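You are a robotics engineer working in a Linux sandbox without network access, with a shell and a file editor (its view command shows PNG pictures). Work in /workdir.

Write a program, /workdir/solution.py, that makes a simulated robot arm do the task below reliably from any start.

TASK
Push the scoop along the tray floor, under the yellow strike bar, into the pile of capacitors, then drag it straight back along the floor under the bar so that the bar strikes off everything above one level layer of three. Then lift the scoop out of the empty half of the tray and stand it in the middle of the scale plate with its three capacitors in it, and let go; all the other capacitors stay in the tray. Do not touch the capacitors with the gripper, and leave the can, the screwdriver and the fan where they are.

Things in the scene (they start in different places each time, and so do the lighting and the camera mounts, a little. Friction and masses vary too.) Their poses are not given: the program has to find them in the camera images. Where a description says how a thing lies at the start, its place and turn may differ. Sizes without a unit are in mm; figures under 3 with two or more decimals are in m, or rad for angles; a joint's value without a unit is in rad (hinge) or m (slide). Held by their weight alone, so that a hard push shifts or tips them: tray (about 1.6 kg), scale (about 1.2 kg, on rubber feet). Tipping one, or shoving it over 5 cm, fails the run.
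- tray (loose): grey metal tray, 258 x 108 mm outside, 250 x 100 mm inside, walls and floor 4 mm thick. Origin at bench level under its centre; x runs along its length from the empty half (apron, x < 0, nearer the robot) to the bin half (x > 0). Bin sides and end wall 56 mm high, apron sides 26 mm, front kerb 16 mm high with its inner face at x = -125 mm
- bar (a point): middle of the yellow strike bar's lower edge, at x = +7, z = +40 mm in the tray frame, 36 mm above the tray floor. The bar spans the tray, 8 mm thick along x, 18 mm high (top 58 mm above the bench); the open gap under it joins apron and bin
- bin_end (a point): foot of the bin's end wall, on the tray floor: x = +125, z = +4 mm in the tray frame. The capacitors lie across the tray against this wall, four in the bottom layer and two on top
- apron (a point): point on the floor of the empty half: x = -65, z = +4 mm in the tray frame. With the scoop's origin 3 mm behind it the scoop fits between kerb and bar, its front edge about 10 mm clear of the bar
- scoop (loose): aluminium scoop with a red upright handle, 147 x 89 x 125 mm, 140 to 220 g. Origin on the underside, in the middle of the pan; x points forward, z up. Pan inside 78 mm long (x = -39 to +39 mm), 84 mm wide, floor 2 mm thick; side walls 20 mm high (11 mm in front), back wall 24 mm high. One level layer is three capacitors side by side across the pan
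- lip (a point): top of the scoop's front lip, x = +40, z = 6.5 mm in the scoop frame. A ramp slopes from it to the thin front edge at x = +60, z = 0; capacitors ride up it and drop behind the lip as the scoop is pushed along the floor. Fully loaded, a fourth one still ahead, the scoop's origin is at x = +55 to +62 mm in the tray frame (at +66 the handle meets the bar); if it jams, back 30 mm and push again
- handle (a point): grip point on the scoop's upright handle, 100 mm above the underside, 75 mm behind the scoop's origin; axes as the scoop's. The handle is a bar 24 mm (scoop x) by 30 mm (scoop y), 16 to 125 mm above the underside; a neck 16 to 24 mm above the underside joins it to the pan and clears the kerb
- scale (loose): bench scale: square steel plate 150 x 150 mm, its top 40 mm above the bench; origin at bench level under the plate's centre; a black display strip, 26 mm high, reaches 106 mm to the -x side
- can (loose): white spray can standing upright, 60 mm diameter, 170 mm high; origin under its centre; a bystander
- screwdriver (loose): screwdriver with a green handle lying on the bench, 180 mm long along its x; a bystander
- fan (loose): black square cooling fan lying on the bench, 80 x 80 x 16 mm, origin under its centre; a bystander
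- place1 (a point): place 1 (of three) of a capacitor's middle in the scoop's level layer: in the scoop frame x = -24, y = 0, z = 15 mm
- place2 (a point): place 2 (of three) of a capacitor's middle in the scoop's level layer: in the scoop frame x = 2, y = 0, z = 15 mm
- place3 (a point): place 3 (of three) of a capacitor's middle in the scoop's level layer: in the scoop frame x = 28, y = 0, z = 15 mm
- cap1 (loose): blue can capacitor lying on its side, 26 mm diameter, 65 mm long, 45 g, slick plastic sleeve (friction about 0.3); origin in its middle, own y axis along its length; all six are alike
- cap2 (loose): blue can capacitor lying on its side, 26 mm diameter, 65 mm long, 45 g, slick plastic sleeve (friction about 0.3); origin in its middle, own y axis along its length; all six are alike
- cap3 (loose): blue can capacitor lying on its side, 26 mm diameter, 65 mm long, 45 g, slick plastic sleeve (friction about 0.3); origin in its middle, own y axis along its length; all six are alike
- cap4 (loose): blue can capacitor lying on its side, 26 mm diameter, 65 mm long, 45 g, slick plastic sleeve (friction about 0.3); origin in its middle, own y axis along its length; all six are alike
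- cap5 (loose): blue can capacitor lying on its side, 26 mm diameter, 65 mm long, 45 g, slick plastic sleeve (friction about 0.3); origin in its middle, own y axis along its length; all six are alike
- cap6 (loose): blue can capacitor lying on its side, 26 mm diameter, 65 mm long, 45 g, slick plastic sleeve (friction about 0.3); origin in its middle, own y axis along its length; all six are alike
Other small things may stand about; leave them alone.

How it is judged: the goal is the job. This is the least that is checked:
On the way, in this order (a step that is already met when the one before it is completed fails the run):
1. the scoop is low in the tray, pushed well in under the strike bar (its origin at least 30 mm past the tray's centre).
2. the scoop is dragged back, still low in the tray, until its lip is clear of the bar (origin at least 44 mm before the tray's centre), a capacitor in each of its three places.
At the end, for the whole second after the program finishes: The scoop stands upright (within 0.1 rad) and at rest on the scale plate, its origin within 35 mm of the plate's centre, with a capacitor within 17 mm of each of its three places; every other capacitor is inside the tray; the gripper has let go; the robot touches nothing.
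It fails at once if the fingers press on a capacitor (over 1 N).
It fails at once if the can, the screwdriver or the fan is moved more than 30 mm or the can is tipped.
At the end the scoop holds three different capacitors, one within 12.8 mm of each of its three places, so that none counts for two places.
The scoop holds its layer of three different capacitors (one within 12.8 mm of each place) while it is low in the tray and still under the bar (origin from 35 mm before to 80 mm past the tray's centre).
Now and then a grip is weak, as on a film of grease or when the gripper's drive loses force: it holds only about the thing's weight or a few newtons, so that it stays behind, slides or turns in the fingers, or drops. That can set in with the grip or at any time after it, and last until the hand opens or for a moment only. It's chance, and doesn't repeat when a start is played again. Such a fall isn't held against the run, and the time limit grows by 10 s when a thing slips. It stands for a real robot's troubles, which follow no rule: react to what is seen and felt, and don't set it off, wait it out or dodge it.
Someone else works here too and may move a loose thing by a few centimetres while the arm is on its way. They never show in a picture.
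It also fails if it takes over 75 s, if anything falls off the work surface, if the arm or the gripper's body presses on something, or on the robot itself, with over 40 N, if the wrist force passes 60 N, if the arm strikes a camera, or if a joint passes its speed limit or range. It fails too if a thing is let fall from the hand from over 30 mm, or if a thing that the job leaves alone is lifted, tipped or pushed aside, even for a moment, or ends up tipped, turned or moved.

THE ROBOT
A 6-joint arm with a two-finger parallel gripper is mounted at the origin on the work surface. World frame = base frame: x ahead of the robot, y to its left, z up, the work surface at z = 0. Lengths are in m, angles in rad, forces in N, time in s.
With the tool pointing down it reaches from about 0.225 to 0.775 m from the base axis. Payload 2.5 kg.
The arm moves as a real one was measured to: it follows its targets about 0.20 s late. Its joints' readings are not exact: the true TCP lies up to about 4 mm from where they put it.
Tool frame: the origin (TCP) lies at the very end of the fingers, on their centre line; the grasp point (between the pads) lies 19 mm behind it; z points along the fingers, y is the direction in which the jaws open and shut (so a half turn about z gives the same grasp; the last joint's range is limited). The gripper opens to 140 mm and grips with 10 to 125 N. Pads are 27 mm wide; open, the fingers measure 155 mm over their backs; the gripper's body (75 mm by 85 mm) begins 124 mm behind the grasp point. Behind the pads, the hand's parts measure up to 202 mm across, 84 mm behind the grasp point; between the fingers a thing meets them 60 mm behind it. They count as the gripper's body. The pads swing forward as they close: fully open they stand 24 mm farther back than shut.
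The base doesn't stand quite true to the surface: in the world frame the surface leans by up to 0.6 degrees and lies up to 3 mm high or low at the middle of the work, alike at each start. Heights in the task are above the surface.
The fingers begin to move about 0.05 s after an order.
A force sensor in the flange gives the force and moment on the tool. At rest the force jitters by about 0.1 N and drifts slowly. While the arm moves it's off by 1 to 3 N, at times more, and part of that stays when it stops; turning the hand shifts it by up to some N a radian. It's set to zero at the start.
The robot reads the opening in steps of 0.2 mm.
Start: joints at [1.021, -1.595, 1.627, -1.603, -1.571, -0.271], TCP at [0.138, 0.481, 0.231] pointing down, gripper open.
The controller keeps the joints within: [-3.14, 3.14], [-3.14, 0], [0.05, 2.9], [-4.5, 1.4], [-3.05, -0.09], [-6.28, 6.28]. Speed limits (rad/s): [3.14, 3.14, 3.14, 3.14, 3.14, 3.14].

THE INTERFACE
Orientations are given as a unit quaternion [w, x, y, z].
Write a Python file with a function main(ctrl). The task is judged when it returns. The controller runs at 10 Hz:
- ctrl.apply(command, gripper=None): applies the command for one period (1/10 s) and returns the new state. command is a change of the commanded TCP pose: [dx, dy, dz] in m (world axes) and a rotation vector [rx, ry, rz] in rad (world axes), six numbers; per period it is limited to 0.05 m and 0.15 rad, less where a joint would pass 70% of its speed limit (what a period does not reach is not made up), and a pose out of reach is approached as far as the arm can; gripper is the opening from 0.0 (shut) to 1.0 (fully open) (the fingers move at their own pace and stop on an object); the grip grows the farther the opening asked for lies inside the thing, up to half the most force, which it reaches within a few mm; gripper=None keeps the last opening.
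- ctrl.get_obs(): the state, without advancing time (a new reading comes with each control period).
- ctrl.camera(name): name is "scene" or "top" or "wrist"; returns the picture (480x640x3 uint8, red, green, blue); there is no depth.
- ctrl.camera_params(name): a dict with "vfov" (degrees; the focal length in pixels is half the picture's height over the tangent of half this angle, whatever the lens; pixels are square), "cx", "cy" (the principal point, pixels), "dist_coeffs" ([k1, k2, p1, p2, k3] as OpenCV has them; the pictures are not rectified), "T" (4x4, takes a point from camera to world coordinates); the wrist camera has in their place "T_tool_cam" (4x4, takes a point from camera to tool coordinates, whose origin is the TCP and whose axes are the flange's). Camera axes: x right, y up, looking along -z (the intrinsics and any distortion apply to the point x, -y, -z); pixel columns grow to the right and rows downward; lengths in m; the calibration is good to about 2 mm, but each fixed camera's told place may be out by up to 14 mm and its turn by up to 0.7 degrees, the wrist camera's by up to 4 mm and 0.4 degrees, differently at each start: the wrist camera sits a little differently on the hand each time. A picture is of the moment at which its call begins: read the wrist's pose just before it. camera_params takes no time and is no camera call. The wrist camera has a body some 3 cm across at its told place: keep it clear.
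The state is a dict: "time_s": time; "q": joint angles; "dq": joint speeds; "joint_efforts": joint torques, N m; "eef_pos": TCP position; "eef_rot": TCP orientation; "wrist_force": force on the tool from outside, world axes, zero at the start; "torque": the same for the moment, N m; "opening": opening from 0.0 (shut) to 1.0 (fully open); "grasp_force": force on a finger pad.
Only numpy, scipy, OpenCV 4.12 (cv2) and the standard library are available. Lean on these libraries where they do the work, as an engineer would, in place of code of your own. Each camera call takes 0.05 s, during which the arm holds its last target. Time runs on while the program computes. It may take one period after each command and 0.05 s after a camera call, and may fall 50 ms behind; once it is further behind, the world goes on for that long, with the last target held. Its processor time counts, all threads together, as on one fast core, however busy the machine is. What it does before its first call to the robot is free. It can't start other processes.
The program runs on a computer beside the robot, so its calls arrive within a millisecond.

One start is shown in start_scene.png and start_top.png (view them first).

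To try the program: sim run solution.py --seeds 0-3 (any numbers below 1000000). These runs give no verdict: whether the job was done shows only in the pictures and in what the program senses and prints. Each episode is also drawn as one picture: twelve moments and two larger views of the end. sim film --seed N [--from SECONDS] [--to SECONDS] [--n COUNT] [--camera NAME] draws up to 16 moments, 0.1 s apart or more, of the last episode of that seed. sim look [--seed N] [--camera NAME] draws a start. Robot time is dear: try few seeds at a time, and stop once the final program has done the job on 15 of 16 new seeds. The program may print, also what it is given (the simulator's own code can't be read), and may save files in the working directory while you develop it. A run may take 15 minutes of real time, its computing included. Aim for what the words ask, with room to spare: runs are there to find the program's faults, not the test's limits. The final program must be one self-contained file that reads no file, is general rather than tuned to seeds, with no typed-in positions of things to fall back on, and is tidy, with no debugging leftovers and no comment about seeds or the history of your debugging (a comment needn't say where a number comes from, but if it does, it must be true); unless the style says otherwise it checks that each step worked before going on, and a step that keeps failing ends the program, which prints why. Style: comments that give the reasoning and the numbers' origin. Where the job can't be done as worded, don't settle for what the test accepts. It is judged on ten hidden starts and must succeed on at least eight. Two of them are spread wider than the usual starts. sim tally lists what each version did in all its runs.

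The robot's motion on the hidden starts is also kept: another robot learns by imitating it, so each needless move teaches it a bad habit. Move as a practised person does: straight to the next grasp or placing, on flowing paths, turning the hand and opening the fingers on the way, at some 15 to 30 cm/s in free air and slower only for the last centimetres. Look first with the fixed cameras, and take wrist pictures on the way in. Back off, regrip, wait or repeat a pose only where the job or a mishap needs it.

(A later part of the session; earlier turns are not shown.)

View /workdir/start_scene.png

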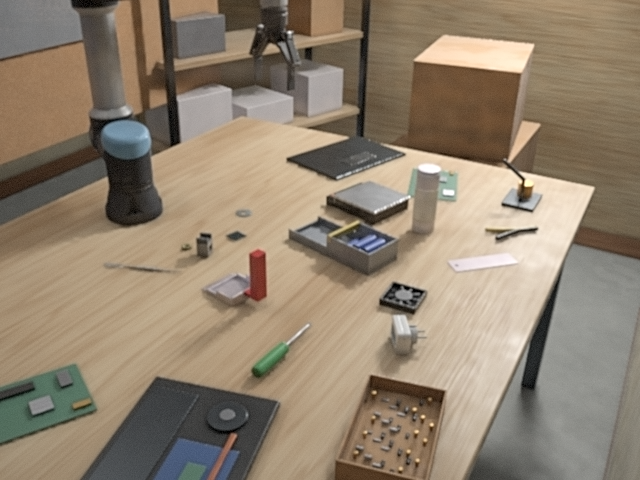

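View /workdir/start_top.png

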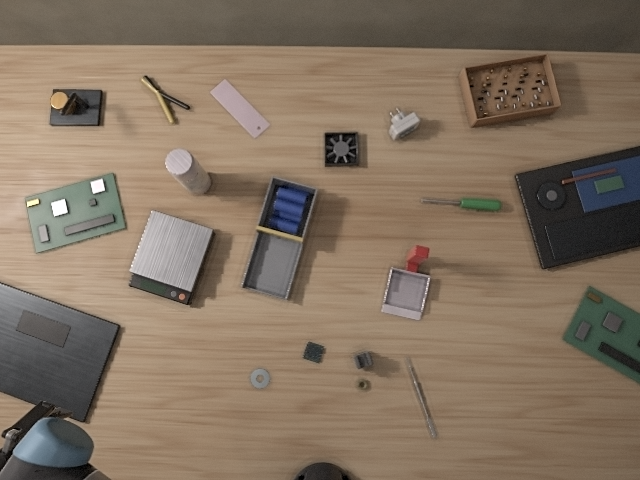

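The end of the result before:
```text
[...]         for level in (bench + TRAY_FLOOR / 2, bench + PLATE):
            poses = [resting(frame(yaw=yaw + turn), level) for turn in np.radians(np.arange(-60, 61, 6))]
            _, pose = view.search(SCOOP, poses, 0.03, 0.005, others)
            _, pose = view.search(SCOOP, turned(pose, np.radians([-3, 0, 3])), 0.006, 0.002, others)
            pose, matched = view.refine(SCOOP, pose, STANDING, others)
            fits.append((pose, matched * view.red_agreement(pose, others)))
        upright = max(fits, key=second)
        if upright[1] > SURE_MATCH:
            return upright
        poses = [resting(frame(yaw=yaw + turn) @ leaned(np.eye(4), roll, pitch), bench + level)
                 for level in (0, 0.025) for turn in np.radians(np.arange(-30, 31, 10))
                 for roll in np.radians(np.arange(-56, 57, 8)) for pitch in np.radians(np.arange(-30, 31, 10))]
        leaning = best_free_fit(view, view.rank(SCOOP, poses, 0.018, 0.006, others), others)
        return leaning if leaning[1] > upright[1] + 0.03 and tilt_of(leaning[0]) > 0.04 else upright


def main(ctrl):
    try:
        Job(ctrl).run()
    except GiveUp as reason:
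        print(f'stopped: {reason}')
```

```bash
cd /workdir && ls && cat vision.py
```

```bash
cd /workdir && sed -n 1,380p control.py
```

```bash
cd /workdir && sed -n 381,900p control.py
```

```text
cap.py
control.py
data
dbg.py
dev.py
ed.py
go.sh
lg.py
log.txt
m.png
m1.png
n2.txt
n3.txt
n4.txt
n5.txt
notes.py
p1.py
pics
pl.py
proto.py
pv.py
ren.py
solution.py
start_scene.png
start_top.png
t1.py
t2.py
t3.py
t4.py
t5.py
vision.py
wrap.py
"""Scoop one level layer of three capacitors out of the tray and stand the scoop on the scale.

The top camera finds the things; the wrist camera, looking on the way, corrects every target by
fitting edge models. Heights are found by touch. The jaws close on the handle's front and back
faces: the push and the load's weight both try to pitch the scoop, and this way the pads carry
that moment by pressure rather than by friction.
"""
import itertools
from collections import namedtuple

import cv2
import numpy as np
from scipy import ndimage
from scipy.spatial.transform import Rotation

cv2.setNumThreads(1)
MM = 1e-3


# ---------------------------------------------------------------- geometry

def frame(x=0.0, y=0.0, z=0.0, yaw=0.0):
    """Upright pose as a 4x4 matrix."""
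    c, s = np.cos(yaw), np.sin(yaw)
    return np.array([[c, -s, 0, x], [s, c, 0, y], [0, 0, 1, z], [0, 0, 0, 1.0]])


def carry(T, points):
    return np.asarray(points) @ T[:3, :3].T + T[:3, 3]


def yaw_of(T):
    return np.arctan2(T[1, 0], T[0, 0])


def tilt_of(T):
    return np.arccos(np.clip(T[2, 2], -1, 1))


def wrap(angle):
    return (angle + np.pi) % (2 * np.pi) - np.pi


def turned(T, angles, pivot=(0, 0, 0)):
    """The pose turned by each angle about the vertical through one of its points."""
    centre = carry(T, pivot)
    return [frame(*centre, a) @ frame(*-centre) @ T for a in angles]


def leaned(T, rx, ry):
    """The pose tilted about its origin by a horizontal rotation vector."""
    T = T.copy()
    T[:3, :3] = Rotation.from_rotvec([rx, ry, 0]).as_matrix() @ T[:3, :3]
    return T


def grid(xs, ys, zs):
    return np.array(list(itertools.product(xs, ys, zs)), float)


def mirrored(path):
    return [path, [(x, -y, z) for x, y, z in reversed(path)]]


def rectangle(x0, x1, half_width, z):
    return [(x0, -half_width, z), (x1, -half_width, z), (x1, half_width, z),
            (x0, half_width, z), (x0, -half_width, z)]


def circle(radius, z, n=16):
    return [(radius * np.cos(a), radius * np.sin(a), z) for a in np.linspace(0, 2 * np.pi, n + 1)]


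# ---------------------------------------------------------------- the things

# What an edge looks like when crossed from the left of its path to the right (seen from above):
# gains on a rise, and on a fall, of (lightness, redness, warmth). The sign keeps an edge from
# being taken for its parallel neighbour: a wall's two rims lie only 2.5 to 4 mm apart.
CUES = {'any': ((1, 1, 1), (1, 1, 1)),
        'red': ((0, 1, 0), (0, 1, 0)),
        'to wood': ((0, 0, 2), (0, 0, 0)),
        'to shade': ((0, 0, 0), (1, 0, 0)),
        'to wood or shade': ((0, 0, 1.5), (1, 0, 0)),
        'from yellow': ((0, 0, 0), (0, 0, 1))}


class Model:
    """A thing as the cameras see it; all sizes are given in mm in its own frame.

    boxes: its solid parts (x0, x1, y0, y1, z0, z1), which hide what lies behind them.
    edges: for each cue, the polylines along which it shows; sampled every `spacing`.
    patches: (colour, weight, points) where that colour is expected (or, weight < 0, is not).
    """

    def __init__(self, boxes, edges=None, patches=(), spacing=5):
        self.boxes = np.array(boxes, float).reshape(-1, 3, 2) * MM
        self.patches = [(colour, weight, np.array(p, float) * MM) for colour, weight, p in patches]
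        points, tangents, cues = [], [], []
        for cue, paths in (edges or {}).items():
            for a, b in (np.array(pair, float) for path in paths for pair in zip(path, path[1:])):
                length = np.linalg.norm(b - a)
                n = max(1, round(length / spacing))
                points += [a + (b - a) * (i + 0.5) / n for i in range(n)]
                tangents += [(b - a) / length] * n
                cues += [CUES[cue]] * n
        self.points, self.tangents, self.cues = np.array(points) * MM, np.array(tangents), np.float32(cues)

    def hides(self, T, eye, points):
        """Which world points this thing, at pose T, hides from the eye (rays against slabs)."""
        inverse = np.linalg.inv(T)
        start = carry(inverse, points)
        ray = carry(inverse, eye) - start
        ray[np.abs(ray) < 1e-9] = 1e-9
        shrunk = self.boxes + np.array([0.3, -0.3]) * MM     # a box must not hide its own edges
        low, high = ((shrunk[:, :, k].T[:, :, None] - start.T[:, None]) / ray.T[:, None] for k in (0, 1))
        enter, leave = np.minimum(low, high).max(0), np.maximum(low, high).min(0)
        return ((enter < leave) & (leave > 0) & (enter < 1)).any(0)


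# Sizes are the task's, but for details it leaves out (the neck's width, the handle's bevel,
# where the side walls step down, the fingers' links), which were read off wrist pictures.
SCOOP = Model(
    boxes=[(-86.3, -63.7, -14.3, 14.3, 16.7, 124.3), (-63, -41, -12, 12, 16, 24), (-41.5, -39, -44.5, 44.5, 0, 24),
           (-41, 9, 42, 44.5, 0, 20), (-41, 9, -44.5, -42, 0, 20), (9, 40, 42, 44.5, 0, 11),
           (9, 40, -44.5, -42, 0, 11), (-41, 54, -44.5, 44.5, 0, 2)],
    # Red edges are listed twice: nothing near them can be mistaken for them, so they count double.
    edges={'red': 2 * ([rectangle(-86.3, -63.7, 14.3, 124.3)]
                       + mirrored([(-86.3, 14.3, 124.3), (-86.3, 14.3, 16.7), (-63.7, 14.3, 16.7), (-63.7, 14.3, 124.3)])
                       + mirrored([(-63, 12, 16), (-42, 12, 16)]) + mirrored([(-63, 12, 24), (-42, 12, 24)])),
           'to wood or shade': [[(40, -44.5, 6.5), (60, -44.5, 0), (60, 44.5, 0), (40, 44.5, 6.5)],
                                [(-41.5, 44.5, 24), (-41.5, -44.5, 24)]]
           + mirrored([(9, 44.5, 20), (-39, 44.5, 20)]) + mirrored([(40, 44.5, 11), (9, 44.5, 11)]),
           'to shade': [[(-39, -42, 24), (-39, 42, 24)], [(39, 42, 6.5), (39, -42, 6.5)]]},
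    patches=[('red', 1.0, grid((-82, -68), (-10, 10), (30, 60, 90, 125))),
             ('grey', 0.7, grid((-32, 0, 30, 52), (-36, 0, 36), (8,))),
             ('grey', -0.5, np.vstack([grid((-30, 0, 30, 55), (-56, 56), (8,)), grid((70,), (-30, 0, 30), (0,))]))])

TRAY = Model(
    boxes=[(3, 11, -54, 54, 40, 58), (125, 129, -54, 54, 0, 56), (-129, -125, -54, 54, 0, 16),
           (0, 129, 50, 54, 0, 56), (0, 129, -54, -50, 0, 56), (-129, 0, 50, 54, 0, 26),
           (-129, 0, -54, -50, 0, 26), (-129, 129, -54, 54, 0, 4)],
    edges={'from yellow': [rectangle(3, 11, 54, 58), [(3, 50, 40), (3, -50, 40)], [(11, -50, 40), (11, 50, 40)]],
           'to wood': [[(11, -54, 56), (129, -54, 56), (129, 54, 56), (11, 54, 56)], [(-129, 50, 16), (-129, -50, 16)]]
           + mirrored([(0, 54, 26), (-129, 54, 26)]),
           'to shade': [[(11, 50, 56), (125, 50, 56), (125, -50, 56), (11, -50, 56)]]
           + mirrored([(-125, 50, 26), (0, 50, 26)])},
    patches=[('yellow', 1.0, grid((7,), range(-45, 46, 10), (56,))),
             ('blue', 0.5, grid((60, 80, 100), (-15, 15), (30,))),
             ('grey', 0.5, grid((-115, -80, -45), (-42, 0, 42), (10,))),
             ('grey', -0.5, grid((-110, -60, 40, 100), (-70, 70), (25,)))])

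SCALE = Model(
    boxes=[(-75, 75, -75, 75, 0, 40), (-106, -75, -75, 75, 0, 26)],
    edges={'any': [rectangle(-75, 75, 75, 40), [(-75, -75, 26), (-106, -75, 26), (-106, 75, 26), (-75, 75, 26)]]},
    patches=[('grey', 0.7, grid((-62, 0, 62), (-62, 0, 62), (40,))),
             ('dark', -0.7, grid((-62, 0, 62), (-62, 0, 62), (40,))),
             ('dark', 0.7, grid((-94,), (-65, -20, 0, 20, 45, 65), (26,))),
             ('grey', -0.7, np.vstack([grid((-50, 0, 50), (-95, 95), (30,)), grid((95, -122), (-50, 0, 50), (25,))]))])

CAN = Model(
    boxes=[(-21, 21, -21, 21, 0, 170)],
    edges={'any': [circle(30, 170), circle(30, 0)]},
    patches=[('grey', 1.0, circle(22, 170)), ('grey', 0.7, grid((-12, 12), (-12, 12), (40, 80, 120))),
             ('dark', -1.0, circle(15, 170) + circle(15, 60)), ('grey', -0.8, circle(48, 130))],
    spacing=12)


def fingers(opening):
    """The fingers in the tool frame, as far as they block the wrist camera's view."""
    h = 70 * opening
    side = [(-13, 13, h + 3, h + 8, -80, 0), (-18, 18, h + 3, h + 16, -140, -72), (-18, 18, h + 3, h + 45, -200, -92)]
    return Model(side + [(x0, x1, -y1, -y0, z0, z1) for x0, x1, y0, y1, z0, z1 in side])


# ---------------------------------------------------------------- vision

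def ramp(values, low, high):
    return np.clip((values - low) / (high - low), 0, 1)


NUDGES = np.array(list(itertools.product(np.arange(-4, 5) * 1.5 * MM, np.arange(-4, 5) * 1.5 * MM,
                                         (-4 * MM, 0, 4 * MM), np.radians([-2, -1, 0, 1, 2]))))


class View:
    """One undistorted picture with its projection, colour maps and gradients."""

    undistort_maps = {}

    def __init__(self, name, picture, params, T_cam):
        height, width = picture.shape[:2]
        self.focal = height / 2 / np.tan(np.radians(params['vfov']) / 2)
        K = np.array([[self.focal, 0, params['cx']], [0, self.focal, params['cy']], [0, 0, 1]])
        if name not in self.undistort_maps:
            self.undistort_maps[name] = cv2.initUndistortRectifyMap(
                K, np.asarray(params['dist_coeffs'], float), None, K, (width, height), cv2.CV_16SC2)
        self.picture = cv2.remap(picture, *self.undistort_maps[name], cv2.INTER_LINEAR,
                                 borderMode=cv2.BORDER_REPLICATE)
        self.eye = T_cam[:3, 3]
        self.P = K @ np.diag([1, -1, -1]) @ np.linalg.inv(T_cam)[:3]
        self.size = np.array([width, height])

        # Logarithms of colour ratios are the same in light and in shadow.
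        r, g, b = cv2.split(cv2.log(cv2.GaussianBlur(self.picture, (0, 0), 0.8).astype(np.float32) + 8))
        light, redness, warmth = (r + g + b) / 3, r - g, g - b
        self.channels = cv2.merge([light, 2 * redness, 2 * warmth])
        wood = warmth[::8, ::8] > 0.10        # wood reads 0.17 to 0.20, bare metal about 0.03
        if not wood.any():
            wood = ~wood
        wood_light, wood_red, wood_warm = (float(np.median(c[::8, ::8][wood])) for c in (light, redness, warmth))
        self.colour = {
            'grey': ramp(wood_warm - warmth, 0.04, 0.11),
            'red': ramp(redness - wood_red, 0.12, 0.25) * ramp(wood_warm - warmth, -0.06, 0.0),
            'yellow': ramp(warmth - redness - (wood_warm - wood_red), 0.10, 0.22) * ramp(redness, -0.15, -0.05),
            'blue': ramp(wood_warm - warmth, 0.27, 0.42),
            'dark': ramp(wood_light - light, 0.45, 0.8)}
        self._edges = None

    def project(self, points):
        h = points @ self.P[:, :3].T + self.P[:, 3]
        return h[..., :2] / np.maximum(h[..., 2:], 1e-3)

    def on_plane(self, pixel, z):
        ray = np.linalg.solve(self.P[:, :3], [pixel[0], pixel[1], 1.0])
        return self.eye + ray * (z - self.eye[2]) / ray[2]

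    def inside(self, pixels, margin=4):
        return ((pixels > margin) & (pixels < self.size - 1 - margin)).all(-1)

    def blobs(self, colour, z, least_area):
        """World points, at height z, of the patches of a colour larger than least_area (m2)."""
        _, _, stats, centres = cv2.connectedComponentsWithStats((self.colour[colour] > 0.5).astype(np.uint8))
        area = stats[1:, cv2.CC_STAT_AREA] * ((self.eye[2] - z) / self.focal) ** 2
        return [self.on_plane(centres[1 + i], z) for i in np.argsort(-area)[:4] if area[i] > least_area]

    def spots(self, size, z, count):
        """World points, at height z, where a light grey spot of about this size (m) stands out."""
        shrink = 4
        spot = cv2.resize(self.colour['grey'] * (1 - self.colour['dark']), None, fx=1 / shrink, fy=1 / shrink,
                          interpolation=cv2.INTER_AREA)
        sigma = 0.3 * size * self.focal / (self.eye[2] - z) / shrink
        response = cv2.GaussianBlur(spot, (0, 0), sigma) - cv2.GaussianBlur(spot, (0, 0), 1.6 * sigma)
        rows, columns = np.nonzero(response == ndimage.maximum_filter(response, int(2 * sigma) + 1))
        found = [self.on_plane(((columns[i] + 0.5) * shrink, (rows[i] + 0.5) * shrink), z)
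                 for i in np.argsort(-response[rows, columns])[:4 * count]]
        return [p for p in found if 0.2 < np.hypot(p[0], p[1]) < 0.9 and p[0] > 0.1][:count]

    def edge_maps(self):
        """Edge strength at half size for 8 directions of the normal, widened for a coarse search."""
        if self._edges is None:
            small = cv2.resize(self.channels, None, fx=0.5, fy=0.5, interpolation=cv2.INTER_AREA)
            gx, gy = (cv2.Sobel(small, -1, *d, scale=0.25) for d in ((1, 0), (0, 1)))
            xx, xy, yy = (cv2.transform(p, np.ones((1, 3))) for p in (gx * gx, gx * gy, gy * gy))
            strength = np.sqrt(xx + yy)
            strength = strength / (strength + 0.12)
            angle = np.arctan2(2 * xy, xx - yy)
            cos, sin = np.cos(angle), np.sin(angle)
            maps = []
            for a in np.arange(8) * np.pi / 4:
                along = np.maximum(cos * float(np.cos(a)) + sin * float(np.sin(a)), 0)
                maps.append(cv2.blur(cv2.dilate(strength * along * along, np.ones((3, 3))), (3, 3)))
            self._edges = np.array(maps)
        return self._edges

    def visible_edges(self, model, T, others, stride=1):
        """World positions, pixels and pixel normals of the model's edge points that are in sight."""
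        points = carry(T, model.points[::stride])
        pixels = self.project(points)
        along = self.project(points + model.tangents[::stride] @ T[:3, :3].T * MM) - pixels
        length = np.linalg.norm(along, axis=1)
        seen = self.inside(pixels) & (length > 0.25 * length.max())     # drop edges seen end-on
        for other, T_other in [(model, T), *others]:
            seen[seen] = ~other.hides(T_other, self.eye, points[seen])
        normals = along[seen][:, ::-1] * [-1, 1] / length[seen, None]
        return points[seen], pixels[seen], normals, model.cues[::stride][seen]

    def rank(self, model, poses, reach, step, others=()):
        """(score, pose) for each pose at its best shift within +-reach in x and y; the best first."""
        offsets = np.arange(-round(reach / step), round(reach / step) + 1) * step
        shifts = grid(offsets, offsets, [0])
        moved = (shifts @ self.P[:, :3].T).astype(np.float32)

        def lookup(image, points, scale=1.0, layer=0):
            h = (points @ self.P[:, :3].T + self.P[:, 3]).astype(np.float32)
            height, width = image.shape[-2:]
            depth = np.maximum(h[:, 2] + moved[:, 2:], 1e-3) / scale
            column = np.clip((h[:, 0] + moved[:, :1]) / depth + scale / 2, 0, width - 1).astype(np.int32)
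            row = np.clip((h[:, 1] + moved[:, 1:2]) / depth + scale / 2, 0, height - 1).astype(np.int32)
            return image.take((layer * height + row) * width + column).mean(1)

        ranked = [(-np.inf, poses[0])]
        for T in poses:
            points, _, normals, _ = self.visible_edges(model, T, others, stride=2)
            if len(points) < 12:
                continue
            layer = np.round(np.arctan2(normals[:, 1], normals[:, 0]) * 8 / np.pi).astype(np.int32) % 8
            some = np.linspace(0, len(points) - 1, min(len(points), 50)).astype(int)
            score = 2 * lookup(self.edge_maps(), points[some], 0.5, layer[some])
            for colour, weight, patch in model.patches:
                score += weight * lookup(self.colour[colour], carry(T, patch))
            i = np.argmax(score)
            ranked.append((score[i], frame(*shifts[i]) @ T))
        return sorted(ranked, key=lambda entry: -entry[0])

    def search(self, model, poses, reach, step, others=()):
        return self.rank(model, poses, reach, step, others)[0]

    def refine(self, model, T, leeway, others=(), widths=(2.5, 2, 1.5)):
        """Pull the model's edges onto the picture's. Returns (pose, match from 0 to 1).

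        leeway: how far x, y, z (m) and the turns about them (rad) may plausibly be off.
        """
        T, total, matched = T.copy(), np.zeros(6), 0.0
        offsets = np.arange(-14, 14.1, 0.5)
        for n, width in enumerate(widths):
            points, pixels, normals, cues = self.visible_edges(model, T, others)
            if len(points) < 12:
                return T, 0.0
            across = pixels[:, None] + offsets[:, None] * normals[:, None]
            profile = sum(cv2.remap(self.channels, (across + s * normals[:, None, ::-1] * [-1, 1]).astype(np.float32),
                                    None, cv2.INTER_LINEAR, borderMode=cv2.BORDER_REPLICATE) for s in (-2, 0, 2)) / 3
            change = profile[:, 2:] - profile[:, :-2]
            slope = np.linalg.norm(change * np.where(change > 0, cues[:, :1], cues[:, 1:]), axis=2)
            peak = (slope == ndimage.maximum_filter1d(slope, 5, axis=1)) & (slope > 0.02)
            evidence = peak * slope / (slope + 0.05)
            arm = points - T[:3, 3]
            motions = [np.broadcast_to(e, arm.shape) for e in np.eye(3)] + [np.cross(e, arm) for e in np.eye(3)]
            J = np.stack([((self.project(points + 1e-5 * m) - pixels) * normals).sum(1) / 1e-5
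                          for m in motions], 1) * leeway
            step = np.zeros(6)
            if n == 0:
                # Try every small shift first, so that the descent starts in the right valley.
                trials = np.zeros((len(NUDGES), 6))
                trials[:, [0, 1, 2, 5]] = NUDGES
                trials = np.divide(trials, leeway, out=np.zeros_like(trials), where=leeway > 0)
                column = np.rint((trials @ J[::2].T - offsets[1]) * 2).astype(int).clip(0, slope.shape[1] - 1)
                wide = ndimage.gaussian_filter1d(ndimage.maximum_filter1d(evidence, 3, axis=1), 1.2, axis=1)
                support = wide.take(np.arange(0, len(J), 2) * slope.shape[1] + column).sum(1)
                step = trials[np.argmax(support - 0.15 * (trials ** 2).sum(1))]
            for _ in range(4):
                miss = offsets[1:-1] - (J @ step)[:, None]
                vote = evidence * np.exp(-2 * (miss / width) ** 2)
                weight = vote.sum(1) / (vote.sum(1) + 0.2)
                target = (vote * offsets[1:-1]).sum(1) / (vote.sum(1) + 1e-9)
                # Neighbouring edge points err alike, so each counts as a 3 pixel measurement.
                weighted = J.T * weight / 3 ** 2
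                step = np.linalg.solve(weighted @ J + np.eye(6), weighted @ target - total)
            total += step
            T[:3, :3] = Rotation.from_rotvec((step * leeway)[3:]).as_matrix() @ T[:3, :3]
            T[:3, 3] += (step * leeway)[:3]
            matched = (evidence * np.exp(-(miss / 2) ** 2)).max(1).mean()
        return T, matched
```

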